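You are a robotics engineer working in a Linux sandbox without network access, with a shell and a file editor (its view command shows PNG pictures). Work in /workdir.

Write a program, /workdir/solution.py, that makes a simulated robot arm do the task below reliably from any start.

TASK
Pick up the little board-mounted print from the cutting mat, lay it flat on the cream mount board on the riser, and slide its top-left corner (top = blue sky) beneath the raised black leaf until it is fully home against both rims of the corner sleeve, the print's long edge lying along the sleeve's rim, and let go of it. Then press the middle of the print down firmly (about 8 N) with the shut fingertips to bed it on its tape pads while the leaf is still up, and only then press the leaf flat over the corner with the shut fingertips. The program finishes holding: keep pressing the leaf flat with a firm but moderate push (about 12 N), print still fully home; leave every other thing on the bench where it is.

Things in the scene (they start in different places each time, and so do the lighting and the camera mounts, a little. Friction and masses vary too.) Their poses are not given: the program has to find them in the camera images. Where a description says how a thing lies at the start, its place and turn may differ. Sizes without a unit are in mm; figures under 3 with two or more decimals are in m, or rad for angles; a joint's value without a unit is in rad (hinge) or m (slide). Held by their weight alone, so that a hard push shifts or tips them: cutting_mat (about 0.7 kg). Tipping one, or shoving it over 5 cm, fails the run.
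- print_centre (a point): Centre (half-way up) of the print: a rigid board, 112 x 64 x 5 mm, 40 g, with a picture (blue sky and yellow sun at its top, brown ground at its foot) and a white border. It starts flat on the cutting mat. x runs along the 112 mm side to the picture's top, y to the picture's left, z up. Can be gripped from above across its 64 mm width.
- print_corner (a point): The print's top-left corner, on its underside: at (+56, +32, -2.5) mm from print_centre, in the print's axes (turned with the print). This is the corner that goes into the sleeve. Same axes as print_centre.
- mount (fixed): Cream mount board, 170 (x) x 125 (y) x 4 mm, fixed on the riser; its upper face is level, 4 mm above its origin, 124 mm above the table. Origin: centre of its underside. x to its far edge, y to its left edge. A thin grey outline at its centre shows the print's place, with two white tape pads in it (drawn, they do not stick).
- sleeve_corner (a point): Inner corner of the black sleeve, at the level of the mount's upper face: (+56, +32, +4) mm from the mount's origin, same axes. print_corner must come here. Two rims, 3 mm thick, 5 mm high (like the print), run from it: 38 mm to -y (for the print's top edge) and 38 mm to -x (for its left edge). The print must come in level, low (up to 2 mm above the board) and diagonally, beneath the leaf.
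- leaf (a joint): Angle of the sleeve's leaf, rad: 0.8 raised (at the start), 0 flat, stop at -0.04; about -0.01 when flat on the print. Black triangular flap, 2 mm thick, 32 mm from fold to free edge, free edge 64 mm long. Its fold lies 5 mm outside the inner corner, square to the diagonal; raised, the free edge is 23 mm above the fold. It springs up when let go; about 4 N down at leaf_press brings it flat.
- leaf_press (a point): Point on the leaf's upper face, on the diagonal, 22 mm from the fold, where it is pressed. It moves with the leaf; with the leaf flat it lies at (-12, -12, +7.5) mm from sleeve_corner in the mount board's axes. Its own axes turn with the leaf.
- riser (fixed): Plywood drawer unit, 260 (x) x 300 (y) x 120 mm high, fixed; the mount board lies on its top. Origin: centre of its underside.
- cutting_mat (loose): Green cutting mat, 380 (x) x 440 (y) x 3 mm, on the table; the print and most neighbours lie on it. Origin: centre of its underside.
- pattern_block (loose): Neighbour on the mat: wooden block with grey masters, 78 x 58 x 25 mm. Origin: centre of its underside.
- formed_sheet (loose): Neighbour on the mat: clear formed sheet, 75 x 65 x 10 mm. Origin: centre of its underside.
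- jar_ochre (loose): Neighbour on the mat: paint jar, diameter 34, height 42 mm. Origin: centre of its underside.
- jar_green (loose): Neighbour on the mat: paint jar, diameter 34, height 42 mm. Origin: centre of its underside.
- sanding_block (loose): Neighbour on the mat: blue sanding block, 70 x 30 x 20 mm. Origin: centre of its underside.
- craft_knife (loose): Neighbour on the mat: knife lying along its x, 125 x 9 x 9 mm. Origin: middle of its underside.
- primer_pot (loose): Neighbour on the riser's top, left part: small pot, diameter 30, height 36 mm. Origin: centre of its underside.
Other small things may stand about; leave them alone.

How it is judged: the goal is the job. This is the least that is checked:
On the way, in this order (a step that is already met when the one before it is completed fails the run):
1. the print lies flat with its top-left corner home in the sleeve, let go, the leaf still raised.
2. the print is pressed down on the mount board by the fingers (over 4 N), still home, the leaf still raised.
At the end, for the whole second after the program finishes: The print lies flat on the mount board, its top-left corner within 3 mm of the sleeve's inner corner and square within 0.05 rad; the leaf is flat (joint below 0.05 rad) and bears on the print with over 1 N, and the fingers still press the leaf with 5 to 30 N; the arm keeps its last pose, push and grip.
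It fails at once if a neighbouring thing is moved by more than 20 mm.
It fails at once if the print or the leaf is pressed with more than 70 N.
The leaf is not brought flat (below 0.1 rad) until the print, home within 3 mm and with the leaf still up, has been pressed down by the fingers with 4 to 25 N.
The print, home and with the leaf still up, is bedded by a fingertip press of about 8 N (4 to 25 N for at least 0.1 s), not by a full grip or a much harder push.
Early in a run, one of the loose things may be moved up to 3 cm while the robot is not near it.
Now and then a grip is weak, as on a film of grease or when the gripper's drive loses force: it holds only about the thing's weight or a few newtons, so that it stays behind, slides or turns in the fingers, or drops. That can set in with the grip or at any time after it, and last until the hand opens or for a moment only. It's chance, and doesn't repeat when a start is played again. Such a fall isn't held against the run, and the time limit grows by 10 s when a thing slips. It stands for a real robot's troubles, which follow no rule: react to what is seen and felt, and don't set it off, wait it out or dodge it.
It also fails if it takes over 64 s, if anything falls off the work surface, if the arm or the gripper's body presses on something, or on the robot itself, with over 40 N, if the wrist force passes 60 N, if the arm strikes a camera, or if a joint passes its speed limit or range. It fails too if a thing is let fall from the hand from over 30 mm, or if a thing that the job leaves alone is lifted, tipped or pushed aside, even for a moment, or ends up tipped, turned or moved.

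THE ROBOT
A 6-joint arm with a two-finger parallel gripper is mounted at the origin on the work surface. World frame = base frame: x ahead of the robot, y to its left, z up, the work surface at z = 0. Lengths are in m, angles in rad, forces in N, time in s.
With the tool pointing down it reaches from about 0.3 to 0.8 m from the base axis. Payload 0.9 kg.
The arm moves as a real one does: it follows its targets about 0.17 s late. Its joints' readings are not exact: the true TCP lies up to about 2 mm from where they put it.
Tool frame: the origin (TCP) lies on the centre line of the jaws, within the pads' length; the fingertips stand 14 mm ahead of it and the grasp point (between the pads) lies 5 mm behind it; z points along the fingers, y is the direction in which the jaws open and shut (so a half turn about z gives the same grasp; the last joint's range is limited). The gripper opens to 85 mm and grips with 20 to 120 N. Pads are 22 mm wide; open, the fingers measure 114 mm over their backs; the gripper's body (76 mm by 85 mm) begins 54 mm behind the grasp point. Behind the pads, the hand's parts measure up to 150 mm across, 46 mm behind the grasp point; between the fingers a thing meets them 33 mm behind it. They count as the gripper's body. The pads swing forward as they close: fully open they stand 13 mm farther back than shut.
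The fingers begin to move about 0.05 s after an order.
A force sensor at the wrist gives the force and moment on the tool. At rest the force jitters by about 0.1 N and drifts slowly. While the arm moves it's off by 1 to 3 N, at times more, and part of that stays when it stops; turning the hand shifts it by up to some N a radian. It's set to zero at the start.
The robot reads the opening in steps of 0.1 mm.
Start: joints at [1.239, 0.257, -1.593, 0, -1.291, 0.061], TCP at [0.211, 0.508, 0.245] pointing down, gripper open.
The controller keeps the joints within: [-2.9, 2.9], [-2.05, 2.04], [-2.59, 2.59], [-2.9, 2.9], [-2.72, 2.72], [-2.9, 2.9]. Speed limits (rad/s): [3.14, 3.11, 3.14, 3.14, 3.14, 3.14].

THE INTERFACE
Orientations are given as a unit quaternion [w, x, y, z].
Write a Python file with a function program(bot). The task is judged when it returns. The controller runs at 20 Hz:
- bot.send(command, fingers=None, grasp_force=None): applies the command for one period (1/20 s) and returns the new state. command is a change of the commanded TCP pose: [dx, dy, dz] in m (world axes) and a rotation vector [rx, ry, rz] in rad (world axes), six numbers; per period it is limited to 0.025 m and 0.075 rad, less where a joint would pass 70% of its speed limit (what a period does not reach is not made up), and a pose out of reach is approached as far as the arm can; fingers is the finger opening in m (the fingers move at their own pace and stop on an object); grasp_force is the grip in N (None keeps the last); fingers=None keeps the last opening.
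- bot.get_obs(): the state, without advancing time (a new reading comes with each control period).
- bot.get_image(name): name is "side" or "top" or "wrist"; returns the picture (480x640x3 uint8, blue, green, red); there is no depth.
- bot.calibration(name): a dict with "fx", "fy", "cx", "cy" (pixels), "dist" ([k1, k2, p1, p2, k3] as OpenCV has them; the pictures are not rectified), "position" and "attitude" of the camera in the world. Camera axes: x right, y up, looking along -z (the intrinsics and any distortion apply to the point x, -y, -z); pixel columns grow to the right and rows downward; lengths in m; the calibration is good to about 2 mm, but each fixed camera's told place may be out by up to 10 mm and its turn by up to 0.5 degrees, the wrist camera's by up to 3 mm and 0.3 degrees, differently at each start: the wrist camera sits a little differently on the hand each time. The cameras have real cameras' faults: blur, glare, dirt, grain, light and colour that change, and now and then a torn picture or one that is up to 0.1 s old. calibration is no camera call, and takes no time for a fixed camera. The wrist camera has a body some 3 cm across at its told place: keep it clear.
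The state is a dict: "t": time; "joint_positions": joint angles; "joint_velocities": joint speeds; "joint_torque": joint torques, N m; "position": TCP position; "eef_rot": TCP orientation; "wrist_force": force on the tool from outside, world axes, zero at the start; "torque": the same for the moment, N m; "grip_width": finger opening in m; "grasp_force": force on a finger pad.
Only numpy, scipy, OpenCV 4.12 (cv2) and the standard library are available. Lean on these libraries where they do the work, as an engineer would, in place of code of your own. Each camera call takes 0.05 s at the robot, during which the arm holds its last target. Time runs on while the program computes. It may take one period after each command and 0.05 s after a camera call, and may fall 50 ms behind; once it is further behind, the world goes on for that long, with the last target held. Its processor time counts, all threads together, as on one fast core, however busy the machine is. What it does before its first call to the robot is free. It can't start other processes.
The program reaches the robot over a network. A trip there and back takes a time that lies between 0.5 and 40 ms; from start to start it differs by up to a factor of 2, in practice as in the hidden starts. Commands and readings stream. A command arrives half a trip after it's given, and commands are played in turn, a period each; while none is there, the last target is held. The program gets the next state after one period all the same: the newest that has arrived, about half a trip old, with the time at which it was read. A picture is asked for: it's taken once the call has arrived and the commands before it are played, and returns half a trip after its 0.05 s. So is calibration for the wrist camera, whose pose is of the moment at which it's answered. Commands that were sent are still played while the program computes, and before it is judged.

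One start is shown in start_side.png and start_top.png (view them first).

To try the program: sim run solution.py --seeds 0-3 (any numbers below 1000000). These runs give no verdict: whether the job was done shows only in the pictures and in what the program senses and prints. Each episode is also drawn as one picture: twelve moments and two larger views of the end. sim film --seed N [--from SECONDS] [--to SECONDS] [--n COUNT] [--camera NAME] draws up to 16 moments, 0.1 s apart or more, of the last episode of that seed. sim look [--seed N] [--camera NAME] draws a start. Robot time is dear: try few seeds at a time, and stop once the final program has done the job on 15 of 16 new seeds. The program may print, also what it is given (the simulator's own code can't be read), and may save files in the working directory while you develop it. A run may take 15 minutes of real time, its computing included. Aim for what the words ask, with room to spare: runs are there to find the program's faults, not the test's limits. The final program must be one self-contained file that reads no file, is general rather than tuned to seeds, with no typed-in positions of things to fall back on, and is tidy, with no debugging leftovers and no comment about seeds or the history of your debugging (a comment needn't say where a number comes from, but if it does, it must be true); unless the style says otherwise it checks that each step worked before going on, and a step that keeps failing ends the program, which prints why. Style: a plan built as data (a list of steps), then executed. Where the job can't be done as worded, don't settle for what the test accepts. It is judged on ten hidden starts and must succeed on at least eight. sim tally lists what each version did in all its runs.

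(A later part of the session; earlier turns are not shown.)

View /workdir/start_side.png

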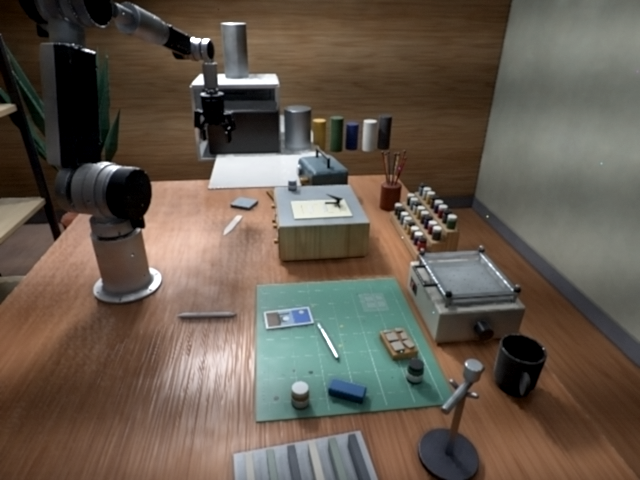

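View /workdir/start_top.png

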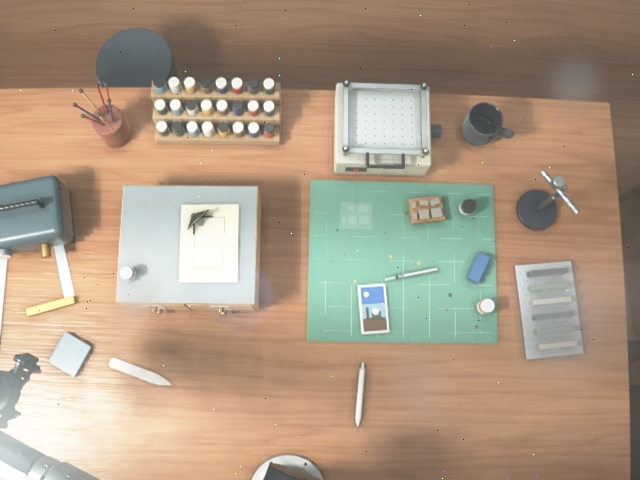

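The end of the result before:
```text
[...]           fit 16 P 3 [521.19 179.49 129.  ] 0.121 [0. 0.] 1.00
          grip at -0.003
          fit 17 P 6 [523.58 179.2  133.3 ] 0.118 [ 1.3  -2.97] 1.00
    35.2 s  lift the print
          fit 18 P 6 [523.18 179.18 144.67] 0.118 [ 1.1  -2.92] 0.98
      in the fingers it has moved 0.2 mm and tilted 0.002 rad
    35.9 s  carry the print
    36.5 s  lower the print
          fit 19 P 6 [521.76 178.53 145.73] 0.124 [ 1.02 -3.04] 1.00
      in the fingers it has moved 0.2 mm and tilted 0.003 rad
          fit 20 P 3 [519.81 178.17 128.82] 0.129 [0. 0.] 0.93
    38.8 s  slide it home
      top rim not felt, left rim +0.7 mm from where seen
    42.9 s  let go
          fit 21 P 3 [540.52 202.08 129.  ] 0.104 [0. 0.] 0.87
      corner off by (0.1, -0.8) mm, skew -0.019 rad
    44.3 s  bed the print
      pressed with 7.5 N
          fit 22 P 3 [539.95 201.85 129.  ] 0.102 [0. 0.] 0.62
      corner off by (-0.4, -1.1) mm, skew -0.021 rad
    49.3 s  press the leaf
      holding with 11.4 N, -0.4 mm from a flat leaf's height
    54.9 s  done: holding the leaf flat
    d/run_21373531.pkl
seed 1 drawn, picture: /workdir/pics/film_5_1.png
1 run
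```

```bash
cd /workdir; cat > show.py <<'E'
import sys,pickle,cv2,numpy as np
log,pics,cal=pickle.load(open(sys.argv[1],'rb')); idx=[int(a) for a in sys.argv[2:]]
I=[pics[i][1].copy() for i in idx]
for im,i in zip(I,idx): cv2.putText(im,'%d t=%.1f'%(i,pics[i][2]['t']),(5,20),0,.7,(0,255,255),2)
while len(I)%3: I.append(I[0]*0)
cv2.imwrite('m.png',np.vstack([np.hstack(I[i:i+3]) for i in range(0,len(I),3)]))
E
cat > tr.py <<'E'
import sys,pickle,numpy as np
np.set_printoptions(precision=2,suppress=True,linewidth=170,floatmode='fixed')
from scipy.spatial.transform import Rotation as R
log,pics,cal=pickle.load(open(sys.argv[1],'rb')); a=list(map(float,sys.argv[2:])); p=log[0][2]['position'].copy()
for c,f,o in log:
    p=p+c[:3]
    if any(a[i]<=o['t']<=a[i+1] for i in range(0,len(a),2)):
        M=R.from_quat(o['eef_rot'],scalar_first=True).as_matrix()
        print('%.2f'%o['t'],o['position']*1e3,(p-o['position'])*1e3,o['wrist_force'],'w%.1f g%.1f'%(o['grip_width']*1e3,o['grasp_force']),'yaw %.4f'%np.arctan2(M[1,0],M[0,0]),M[:2,2]*100)
E
python3 show.py d/run_21373531.pkl 6 8 10 14 21 22; python3 tr.py d/run_21373531.pkl 26.5 28.6 37.8 43.3
```

View /workdir/m.png

View /workdir/pics/film_5_1.png

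```text
26.53 [517.04 177.80 135.68] [-0.14 -0.19 -1.47] [-4.43 -0.71 -0.40] w62.8 g27.4 yaw 0.1259 [ 0.12 -0.01]
26.58 [517.03 177.81 135.42] [-0.13 -0.20 -1.47] [-4.26 -0.45 -0.37] w62.8 g27.4 yaw 0.1260 [ 0.12 -0.01]
26.63 [517.03 177.80 135.18] [-0.14 -0.19 -1.48] [-4.31 -0.51 -0.16] w62.8 g27.4 yaw 0.1259 [ 0.12 -0.01]
26.68 [517.02 177.81 134.92] [-0.12 -0.20 -1.47] [-4.32 -0.50 -0.04] w63.4 g15.7 yaw 0.1260 [ 0.11 -0.01]
26.73 [517.03 177.81 134.68] [-0.14 -0.20 -1.47] [-4.47 -0.62  0.10] w63.9 g2.1 yaw 0.1260 [ 0.12 -0.01]
26.78 [517.05 177.81 134.46] [-0.15 -0.21 -1.50] [-4.34 -0.61  0.42] w63.9 g1.3 yaw 0.1260 [ 0.12 -0.01]
26.83 [517.07 177.83 134.24] [-0.18 -0.22 -1.54] [-4.46 -0.59  0.47] w63.9 g1.4 yaw 0.1260 [ 0.13 -0.00]
26.88 [517.09 177.83 134.02] [-0.19 -0.22 -1.56] [-4.32 -0.59  0.42] w63.9 g1.6 yaw 0.1260 [ 0.13 -0.00]
26.93 [517.09 177.82 133.76] [-0.19 -0.22 -1.56] [-4.34 -0.56  0.48] w63.9 g1.8 yaw 0.1259 [ 0.13 -0.00]
26.98 [517.09 177.83 133.51] [-0.19 -0.22 -1.56] [-4.36 -0.47  0.34] w63.9 g1.9 yaw 0.1259 [0.13 0.00]
27.03 [517.08 177.82 133.24] [-0.18 -0.22 -1.54] [-4.39 -0.26  0.41] w63.9 g2.0 yaw 0.1260 [ 0.13 -0.00]
27.08 [517.07 177.82 132.99] [-0.18 -0.22 -1.53] [-4.32 -0.53  0.38] w63.9 g2.1 yaw 0.1259 [ 0.13 -0.00]
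27.13 [517.07 177.83 132.73] [-0.18 -0.22 -1.53] [-4.22 -0.62  0.40] w63.9 g2.1 yaw 0.1260 [ 0.13 -0.00]
27.18 [517.07 177.83 132.47] [-0.17 -0.22 -1.52] [-4.43 -0.53  0.32] w63.9 g2.2 yaw 0.1260 [ 0.13 -0.00]
27.23 [517.30 177.90 132.53] [-0.40 -0.29 -1.83] [-4.89 -0.67 16.86] w63.0 g27.4 yaw 0.1260 [0.19 0.02]
27.28 [517.31 177.90 132.53] [-0.42 -0.29  0.81] [-5.23 -0.76 15.16] w63.0 g27.0 yaw 0.1260 [0.20 0.02]
27.33 [517.31 177.91 132.53] [-0.41 -0.30  0.80] [-5.22 -0.72 15.28] w63.0 g27.0 yaw 0.1260 [0.19 0.02]
27.38 [517.31 177.90 132.53] [-0.41 -0.29  0.80] [-5.17 -0.67 15.30] w63.0 g27.0 yaw 0.1260 [0.19 0.02]
27.43 [517.30 177.90 132.53] [-0.41 -0.30  0.81] [-5.24 -0.72 15.28] w63.0 g27.0 yaw 0.1260 [0.19 0.02]
27.48 [517.30 177.90 132.52] [-0.40 -0.30  0.81] [-5.19 -0.68 15.28] w63.0 g27.0 yaw 0.1260 [0.19 0.02]
27.53 [517.31 177.90 132.53] [-0.41 -0.29  0.81] [-5.25 -0.59 15.27] w63.0 g27.0 yaw 0.1260 [0.19 0.02]
27.66 [517.30 177.90 132.53] [0.16 0.35 0.80] [-5.29 -0.74 15.22] w63.0 g27.0 yaw 0.1260 [0.19 0.02]
27.71 [517.31 177.90 132.53] [1.30 1.64 0.81] [-5.16 -0.75 15.26] w63.0 g27.0 yaw 0.1260 [0.19 0.02]
27.76 [517.30 177.94 132.56] [2.44 2.89 0.78] [-4.64 -3.44 12.07] w63.0 g26.7 yaw 0.1256 [0.19 0.01]
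27.81 [517.34 178.21 132.62] [3.55 3.91 0.72] [-4.99 -1.84  5.26] w63.0 g26.1 yaw 0.1237 [0.18 0.02]
27.86 [517.57 178.81 132.62] [-0.24 -0.60 -0.00] [-5.09 -1.52  5.16] w63.0 g26.1 yaw 0.1226 [0.15 0.00]
27.91 [518.10 179.55 132.60] [-0.76 -1.33  0.02] [-5.39 -1.66  8.30] w63.0 g26.4 yaw 0.1223 [ 0.14 -0.00]
27.96 [518.18 179.66 132.59] [-0.84 -1.45  0.03] [-5.46 -1.95  9.98] w63.0 g26.6 yaw 0.1222 [ 0.14 -0.00]
28.01 [518.17 179.66 132.58] [-0.83 -1.44  0.04] [-5.44 -1.94  9.76] w63.0 g26.6 yaw 0.1222 [ 0.14 -0.00]
28.06 [518.17 179.66 132.59] [-0.84 -1.45  0.03] [-5.41 -1.91  9.77] w63.0 g26.6 yaw 0.1222 [ 0.14 -0.00]
28.11 [518.17 179.65 132.58] [-0.84 -1.44  0.04] [-5.46 -2.00  9.79] w63.0 g26.6 yaw 0.1222 [ 0.14 -0.00]
28.16 [518.18 179.65 132.60] [-0.01 -0.00 -0.01] [-5.39 -1.98  9.76] w63.0 g26.6 yaw 0.1222 [ 0.14 -0.00]
28.21 [518.18 179.66 132.59] [-0.01 -0.01 -0.01] [-5.37 -1.92  9.81] w63.0 g26.6 yaw 0.1223 [ 0.14 -0.00]
28.26 [518.17 179.65 132.58] [-0.00 -0.00  0.00] [-5.54 -1.95  9.78] w63.0 g26.6 yaw 0.1222 [ 0.14 -0.00]
28.31 [518.18 179.65 132.59] [-0.01 -0.00 -0.00] [-5.46 -1.93  9.77] w63.0 g26.6 yaw 0.1221 [ 0.14 -0.00]
28.36 [518.18 179.66 132.59] [-0.01 -0.01 -0.00] [-5.35 -1.98  9.72] w63.0 g26.6 yaw 0.1219 [ 0.14 -0.00]
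28.41 [518.18 179.66 132.58] [-0.01 -0.01  0.00] [-5.20 -1.83  9.63] w63.0 g26.6 yaw 0.1217 [ 0.14 -0.00]
28.46 [518.18 179.66 132.59] [-0.01 -0.01 -0.00] [-5.17 -1.72  9.56] w63.0 g26.5 yaw 0.1216 [ 0.14 -0.00]
28.51 [518.18 179.67 132.59] [-0.00 -0.01 -0.00] [-5.16 -1.76  9.64] w63.0 g26.5 yaw 0.1215 [ 0.14 -0.00]
28.56 [518.18 179.66 132.59] [-0.01 -0.01 -0.00] [-5.14 -1.76  9.58] w63.0 g26.5 yaw 0.1215 [ 0.14 -0.00]
37.84 [516.79 177.92 135.66] [-0.09 -0.29 -1.46] [-4.31 -0.51  0.05] w63.1 g21.4 yaw 0.1254 [0.11 0.02]
37.89 [516.79 177.92 135.41] [-0.08 -0.28 -1.46] [-4.32 -0.31  0.06] w63.1 g21.4 yaw 0.1254 [0.10 0.02]
37.94 [516.80 177.91 135.17] [-0.09 -0.28 -1.46] [-4.50 -0.18  0.09] w63.1 g21.4 yaw 0.1254 [0.11 0.02]
37.99 [516.79 177.92 134.92] [-0.09 -0.28 -1.47] [-4.34 -0.26 -0.21] w63.1 g21.4 yaw 0.1254 [0.10 0.02]
38.04 [516.80 177.91 134.67] [-0.09 -0.28 -1.47] [-4.51 -0.24 -0.16] w63.1 g21.4 yaw 0.1254 [0.11 0.02]
38.09 [516.80 177.91 134.42] [-0.09 -0.28 -1.47] [-4.45 -0.33 -0.14] w63.1 g21.4 yaw 0.1254 [0.11 0.02]
38.14 [516.79 177.91 134.17] [-0.08 -0.28 -1.47] [-4.43 -0.35  0.08] w63.1 g21.4 yaw 0.1254 [0.10 0.02]
38.19 [516.80 177.92 133.92] [-0.09 -0.29 -1.47] [-4.19 -0.30 -0.30] w63.1 g21.4 yaw 0.1254 [0.11 0.02]
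38.24 [516.80 177.92 133.67] [-0.10 -0.29 -1.47] [-4.03 -0.40 -0.20] w63.1 g21.4 yaw 0.1254 [0.11 0.02]
38.29 [516.80 177.92 133.43] [-0.09 -0.29 -1.47] [-3.86 -0.57 -0.14] w63.1 g21.4 yaw 0.1254 [0.11 0.02]
38.34 [516.80 177.92 133.19] [-0.10 -0.29 -1.48] [-4.07 -0.61 -0.05] w63.1 g21.4 yaw 0.1254 [0.11 0.02]
38.39 [516.80 177.93 132.94] [-0.09 -0.29 -1.49] [-4.36 -0.74  1.85] w63.1 g21.6 yaw 0.1255 [0.11 0.02]
38.44 [516.84 177.93 132.87] [-0.14 -0.30 -1.67] [-4.73 -0.81  2.29] w63.1 g21.3 yaw 0.1254 [0.11 0.02]
38.49 [516.96 177.98 132.78] [-0.26 -0.35  0.89] [-4.51 -0.84  2.35] w63.1 g21.5 yaw 0.1254 [0.15 0.03]
38.54 [517.02 178.01 132.70] [-0.32 -0.37  0.98] [-4.31 -0.86  2.11] w63.1 g21.4 yaw 0.1254 [0.16 0.04]
38.59 [517.02 178.00 132.70] [-0.32 -0.36  0.98] [-4.37 -0.89  1.97] w63.1 g21.4 yaw 0.1254 [0.16 0.04]
38.64 [517.02 178.00 132.70] [-0.31 -0.36  0.98] [-4.46 -0.89  1.94] w63.1 g21.4 yaw 0.1254 [0.16 0.04]
38.69 [517.03 178.00 132.70] [-0.32 -0.37  0.98] [-4.35 -0.88  1.92] w63.1 g21.4 yaw 0.1254 [0.16 0.04]
38.74 [517.02 178.00 132.69] [-0.31 -0.36  0.98] [-4.44 -0.93  1.96] w63.1 g21.4 yaw 0.1254 [0.16 0.04]
38.88 [516.78 177.91 132.70] [0.51 0.37 0.97] [-3.82 -0.59  1.52] w63.1 g21.4 yaw 0.1254 [0.07 0.01]
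38.92 [516.60 177.83 132.69] [1.85 1.73 0.98] [-3.94 -0.45  1.31] w63.1 g21.4 yaw 0.1254 [ 0.01 -0.02]
38.98 [516.40 177.75 132.68] [3.20 3.10 0.99] [-4.19 -0.38  1.17] w63.1 g21.4 yaw 0.1243 [-0.06 -0.05]
39.02 [516.23 177.68 132.77] [4.53 4.46 0.91] [-4.77 -0.38 -0.34] w63.1 g21.3 yaw 0.1220 [-0.13 -0.08]
39.08 [516.88 177.95 133.36] [5.04 5.47 0.31] [-4.84 -0.25 -0.25] w63.1 g21.3 yaw 0.1199 [-0.09 -0.06]
39.12 [518.39 178.56 134.02] [ 4.69  6.15 -0.34] [-4.57 -0.36  0.07] w63.1 g21.3 yaw 0.1179 [ 0.03 -0.01]
39.17 [519.98 179.51 134.37] [ 4.26  6.49 -0.70] [-4.38 -0.43  0.28] w63.1 g21.3 yaw 0.1167 [0.12 0.02]
39.23 [521.33 180.78 134.41] [ 4.07  6.51 -0.74] [-4.58 -0.10  0.17] w63.1 g21.3 yaw 0.1162 [0.13 0.03]
39.27 [522.51 182.28 134.31] [ 4.04  6.29 -0.64] [-4.77 -0.45 -0.05] w63.1 g21.3 yaw 0.1164 [0.12 0.03]
39.33 [523.62 183.87 134.19] [ 4.10  5.99 -0.52] [-4.86  0.35 -0.41] w63.1 g21.3 yaw 0.1168 [0.10 0.02]
39.38 [524.72 185.47 134.12] [ 4.15  5.67 -0.44] [-4.55 -0.05 -0.14] w63.1 g21.3 yaw 0.1173 [0.09 0.01]
39.42 [525.83 187.05 134.08] [ 4.20  5.38 -0.41] [-4.83 -0.28 -0.44] w63.1 g21.3 yaw 0.1177 [0.08 0.01]
39.48 [526.97 188.59 134.10] [ 4.22  5.13 -0.42] [-4.60  0.11 -0.34] w63.1 g21.3 yaw 0.1181 [0.09 0.01]
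39.52 [528.11 190.07 134.11] [ 4.24  4.93 -0.44] [-4.59 -0.46 -0.24] w63.1 g21.3 yaw 0.1184 [0.09 0.01]
39.58 [529.26 191.49 134.14] [ 4.25  4.80 -0.46] [-4.45 -0.57 -0.37] w63.1 g21.3 yaw 0.1186 [0.10 0.02]
39.62 [530.40 192.88 134.14] [ 4.26  4.70 -0.47] [-4.11 -0.65  0.01] w63.1 g21.3 yaw 0.1187 [0.09 0.02]
39.67 [531.56 194.22 134.16] [ 4.26  4.64 -0.49] [-4.60 -0.40 -0.05] w63.1 g21.3 yaw 0.1188 [0.10 0.02]
39.73 [532.73 195.56 134.18] [ 3.68  3.94 -0.51] [-4.53 -0.26 -0.12] w63.1 g21.3 yaw 0.1189 [0.10 0.02]
39.77 [533.86 196.85 134.17] [ 2.54  2.65 -0.50] [-4.49 -0.15  0.29] w63.1 g21.3 yaw 0.1190 [0.10 0.02]
39.83 [534.84 197.96 134.13] [ 1.56  1.54 -0.45] [-4.73 -0.20 -0.11] w63.1 g21.3 yaw 0.1191 [0.11 0.02]
39.88 [535.50 198.75 134.05] [ 0.90  0.76 -0.37] [-4.85 -0.75 -0.16] w63.1 g21.3 yaw 0.1191 [0.10 0.02]
39.92 [535.87 199.20 133.99] [ 0.53  0.30 -0.32] [-4.49 -0.71 -0.08] w63.1 g21.3 yaw 0.1191 [0.08 0.01]
39.98 [536.08 199.45 134.02] [ 0.32  0.06 -0.35] [-4.60 -0.76 -0.05] w63.1 g21.3 yaw 0.1191 [0.08 0.01]
40.02 [536.22 199.58 134.09] [ 0.18 -0.07 -0.42] [-4.53 -0.71 -0.21] w63.1 g21.3 yaw 0.1190 [0.09 0.01]
40.08 [536.32 199.65 134.18] [ 0.08 -0.15 -0.51] [-4.68 -0.68 -0.18] w63.1 g21.3 yaw 0.1190 [0.10 0.02]
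40.12 [536.39 199.69 134.25] [ 0.01 -0.18 -0.58] [-4.64 -0.55 -0.15] w63.1 g21.3 yaw 0.1189 [0.11 0.02]
40.17 [536.44 199.71 134.29] [-0.04 -0.21 -0.62] [-4.61 -0.49 -0.03] w63.1 g21.3 yaw 0.1189 [0.12 0.03]
40.23 [536.47 199.72 134.31] [-0.07 -0.22 -0.63] [-4.59 -0.52 -0.12] w63.1 g21.3 yaw 0.1188 [0.12 0.03]
40.27 [536.48 199.73 134.29] [-0.07 -0.23 -0.62] [-4.55 -0.68 -0.06] w63.1 g21.3 yaw 0.1189 [0.12 0.03]
40.33 [536.49 199.75 134.28] [ 0.09 -0.22 -0.60] [-4.63 -0.52 -0.13] w63.1 g21.3 yaw 0.1188 [0.11 0.03]
40.38 [536.49 199.76 134.26] [ 0.26 -0.21 -0.59] [-4.64 -0.56  0.02] w63.1 g21.3 yaw 0.1188 [0.11 0.03]
40.42 [536.54 199.77 134.26] [ 0.39 -0.20 -0.58] [-4.57 -0.54 -0.04] w63.1 g21.3 yaw 0.1188 [0.11 0.02]
40.48 [536.63 199.82 134.26] [ 0.46 -0.22 -0.59] [-4.67 -0.58 -0.06] w63.1 g21.3 yaw 0.1188 [0.11 0.02]
40.52 [536.76 199.87 134.25] [ 0.51 -0.26 -0.58] [-4.56 -0.48 -0.23] w63.1 g21.3 yaw 0.1188 [0.11 0.03]
40.58 [536.89 199.93 134.23] [ 0.56 -0.30 -0.56] [-4.62 -0.60 -0.26] w63.1 g21.3 yaw 0.1188 [0.11 0.02]
40.62 [537.04 199.99 134.23] [ 0.58 -0.33 -0.56] [-4.40 -0.53 -0.10] w63.1 g21.3 yaw 0.1188 [0.11 0.02]
40.67 [537.19 200.06 134.22] [ 0.60 -0.38 -0.55] [-4.57 -0.61 -0.04] w63.1 g21.3 yaw 0.1189 [0.11 0.02]
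40.73 [537.33 200.13 134.20] [ 0.64 -0.43 -0.53] [-4.56 -0.61 -0.18] w63.1 g21.3 yaw 0.1189 [0.10 0.02]
40.77 [537.49 200.20 134.21] [ 0.65 -0.48 -0.54] [-4.53 -0.36 -0.04] w63.1 g21.3 yaw 0.1188 [0.11 0.02]
40.83 [537.65 200.26 134.20] [ 0.67 -0.51 -0.53] [-4.36 -0.35 -0.02] w63.1 g21.3 yaw 0.1188 [0.11 0.02]
40.88 [537.80 200.32 134.20] [ 0.69 -0.56 -0.53] [-4.53 -0.32 -0.01] w63.1 g21.3 yaw 0.1188 [0.10 0.02]
40.92 [537.96 200.40 134.21] [ 0.70 -0.61 -0.54] [-4.40 -0.35  0.09] w63.1 g21.3 yaw 0.1188 [0.11 0.02]
40.98 [538.07 200.46 134.20] [ 0.76 -0.65 -0.53] [-4.72 -0.57  0.18] w63.1 g21.3 yaw 0.1191 [0.10 0.02]
41.02 [538.09 200.46 134.15] [ 0.92 -0.63 -0.48] [-5.12 -0.58  0.08] w63.1 g21.3 yaw 0.1193 [0.05 0.00]
41.08 [538.10 200.47 134.10] [ 1.08 -0.63 -0.42] [-5.54 -0.68  0.18] w63.1 g21.3 yaw 0.1195 [ 0.02 -0.02]
41.12 [538.18 200.50 134.06] [ 1.18 -0.64 -0.39] [-5.53 -0.88  0.21] w63.1 g21.3 yaw 0.1197 [-0.01 -0.03]
41.17 [538.35 200.57 134.04] [ 1.18 -0.68 -0.36] [-5.72 -1.07  0.06] w63.1 g21.2 yaw 0.1198 [ 0.00 -0.02]
41.23 [538.54 200.67 134.05] [ 1.16 -0.76 -0.38] [-5.91 -1.16  0.16] w63.1 g21.2 yaw 0.1200 [ 0.01 -0.02]
41.27 [538.75 200.75 134.07] [ 1.13 -0.82 -0.40] [-5.86 -0.96  0.29] w63.1 g21.1 yaw 0.1201 [ 0.02 -0.01]
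41.33 [538.96 200.85 134.09] [ 1.08 -0.89 -0.42] [-5.89 -0.86  0.27] w63.1 g21.0 yaw 0.1202 [ 0.04 -0.01]
41.38 [539.17 200.94 134.12] [ 1.05 -0.97 -0.45] [-6.05 -0.98  0.54] w63.1 g21.0 yaw 0.1203 [0.05 0.00]
41.42 [539.37 201.03 134.15] [ 1.02 -1.03 -0.47] [-6.17 -1.02  0.49] w63.1 g20.9 yaw 0.1204 [0.07 0.01]
41.48 [539.57 201.11 134.16] [ 1.00 -1.10 -0.49] [-6.21 -1.09  0.54] w63.1 g20.8 yaw 0.1205 [0.08 0.01]
41.52 [539.80 201.15 134.19] [ 0.95 -1.11 -0.52] [-6.02 -0.69  0.35] w63.1 g20.7 yaw 0.1206 [0.09 0.02]
41.58 [540.08 201.10 134.21] [ 0.67 -1.06 -0.54] [-6.13 -0.38  0.36] w63.1 g20.6 yaw 0.1204 [0.11 0.03]
41.62 [540.34 201.01 134.23] [ 0.40 -0.97 -0.55] [-6.19 -0.38 -0.01] w63.1 g20.5 yaw 0.1202 [0.13 0.04]
41.67 [540.44 200.86 134.20] [ 0.30 -0.82 -0.53] [-6.44 -0.22  0.04] w63.1 g20.5 yaw 0.1199 [0.10 0.03]
41.73 [540.49 200.71 134.17] [ 0.26 -0.67 -0.49] [-6.49 -0.26  0.25] w63.1 g20.5 yaw 0.1197 [0.08 0.01]
41.77 [540.58 200.60 134.16] [ 0.16 -0.56 -0.49] [-6.33 -0.24  0.27] w63.1 g20.5 yaw 0.1195 [0.08 0.01]
41.83 [540.65 200.52 134.17] [ 0.10 -0.48 -0.50] [-6.53 -0.43  0.23] w63.1 g20.5 yaw 0.1193 [0.08 0.02]
41.88 [540.67 200.46 134.17] [ 0.07 -0.42 -0.49] [-6.41 -0.46  0.23] w63.1 g20.4 yaw 0.1192 [0.08 0.02]
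41.92 [540.70 200.42 134.17] [ 0.02 -0.21 -0.49] [-6.68 -0.33  0.31] w63.1 g20.4 yaw 0.1191 [0.09 0.02]
41.98 [540.74 200.40 134.19] [-0.03 -0.01 -0.52] [-6.32 -0.36  0.24] w63.1 g20.4 yaw 0.1190 [0.09 0.02]
42.02 [540.76 200.42 134.21] [-0.09  0.15 -0.54] [-6.48 -0.34  0.10] w63.1 g20.4 yaw 0.1190 [0.10 0.02]
42.08 [540.79 200.42 134.20] [-0.13  0.32 -0.53] [-6.45 -0.50  0.34] w63.1 g20.4 yaw 0.1190 [0.10 0.02]
42.12 [540.85 200.44 134.23] [-0.22  0.47 -0.55] [-6.31 -0.47  0.27] w63.1 g20.4 yaw 0.1190 [0.10 0.03]
42.17 [540.91 200.46 134.24] [-0.29  0.62 -0.57] [-6.29 -0.56  0.30] w63.1 g20.4 yaw 0.1190 [0.11 0.03]
42.23 [540.97 200.48 134.25] [-0.38  0.78 -0.58] [-6.09 -0.67  0.32] w63.1 g20.3 yaw 0.1190 [0.12 0.03]
42.27 [541.02 200.51 134.25] [-0.45  0.92 -0.58] [-5.74 -0.59  0.36] w63.1 g20.3 yaw 0.1189 [0.12 0.03]
42.33 [541.07 200.53 134.26] [-0.52  1.07 -0.59] [-5.96 -0.60  0.27] w63.1 g21.2 yaw 0.1184 [0.13 0.03]
42.38 [541.12 200.55 134.26] [-0.59  1.23 -0.59] [-5.86 -0.57  0.27] w63.1 g21.4 yaw 0.1180 [0.13 0.03]
42.42 [541.16 200.57 134.26] [-0.65  1.38 -0.59] [-5.99 -0.47  0.28] w63.1 g21.4 yaw 0.1176 [0.13 0.04]
42.48 [541.20 200.59 134.25] [-0.71  1.53 -0.57] [-5.60 -0.60  0.17] w63.1 g21.4 yaw 0.1172 [0.13 0.04]
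42.52 [541.25 200.61 134.25] [-0.79  1.69 -0.58] [-5.75 -0.46  0.16] w63.1 g21.4 yaw 0.1168 [0.14 0.04]
42.58 [541.26 200.71 134.24] [-0.81  1.77 -0.57] [-5.77 -0.78  0.15] w63.1 g21.4 yaw 0.1165 [0.14 0.04]
42.62 [541.21 200.97 134.23] [-0.79  1.67 -0.56] [-5.31 -0.77 -0.02] w63.1 g21.4 yaw 0.1166 [0.14 0.04]
42.67 [541.16 201.37 134.25] [-0.76  1.45 -0.58] [-5.26 -0.60 -0.02] w63.1 g21.4 yaw 0.1169 [0.15 0.04]
42.73 [541.11 201.80 134.30] [-0.73  1.19 -0.62] [-4.81 -0.60  0.13] w63.1 g21.4 yaw 0.1173 [0.16 0.05]
42.77 [541.06 202.23 134.34] [-0.70  0.94 -0.67] [-4.62 -0.76 -0.29] w63.1 g21.4 yaw 0.1177 [0.18 0.05]
42.83 [540.99 202.61 134.36] [-0.65  0.73 -0.69] [-4.58 -0.80 -0.31] w63.1 g21.4 yaw 0.1180 [0.19 0.06]
42.88 [540.91 202.75 134.34] [-0.60  0.77 -0.67] [-4.53 -1.96 -0.18] w63.1 g21.4 yaw 0.1182 [0.18 0.01]
42.92 [540.85 202.78 134.31] [-0.55  0.91 -0.64] [-4.39 -2.76 -0.05] w63.1 g21.4 yaw 0.1185 [ 0.17 -0.04]
42.98 [540.79 202.88 134.28] [-0.50  0.81 -0.61] [-3.95 -3.06  0.14] w63.1 g21.4 yaw 0.1185 [ 0.17 -0.06]
43.02 [540.68 203.03 134.23] [-0.38  0.66 -0.56] [-4.89 -0.83  0.18] w65.4 g0.0 yaw 0.1188 [ 0.15 -0.07]
43.08 [540.68 203.38 134.30] [-0.39  0.31 -0.62] [-4.66 -1.01  0.13] w72.3 g0.0 yaw 0.1193 [ 0.17 -0.06]
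43.12 [540.70 203.67 134.38] [-0.41  0.01 -0.70] [-4.97 -0.50  0.16] w74.0 g0.0 yaw 0.1196 [ 0.19 -0.05]
43.17 [540.67 203.83 134.40] [-0.38 -0.15 -0.72] [-4.65 -0.34  0.24] w74.0 g0.0 yaw 0.1198 [ 0.19 -0.05]
43.23 [540.64 203.90 134.39] [-0.35 -0.21  1.78] [-4.83 -0.38  0.10] w74.0 g0.0 yaw 0.1198 [ 0.19 -0.05]
43.27 [540.60 203.89 134.39] [-0.30 -0.20  4.28] [-4.56 -0.58  0.13] w74.0 g0.0 yaw 0.1198 [ 0.17 -0.06]
```

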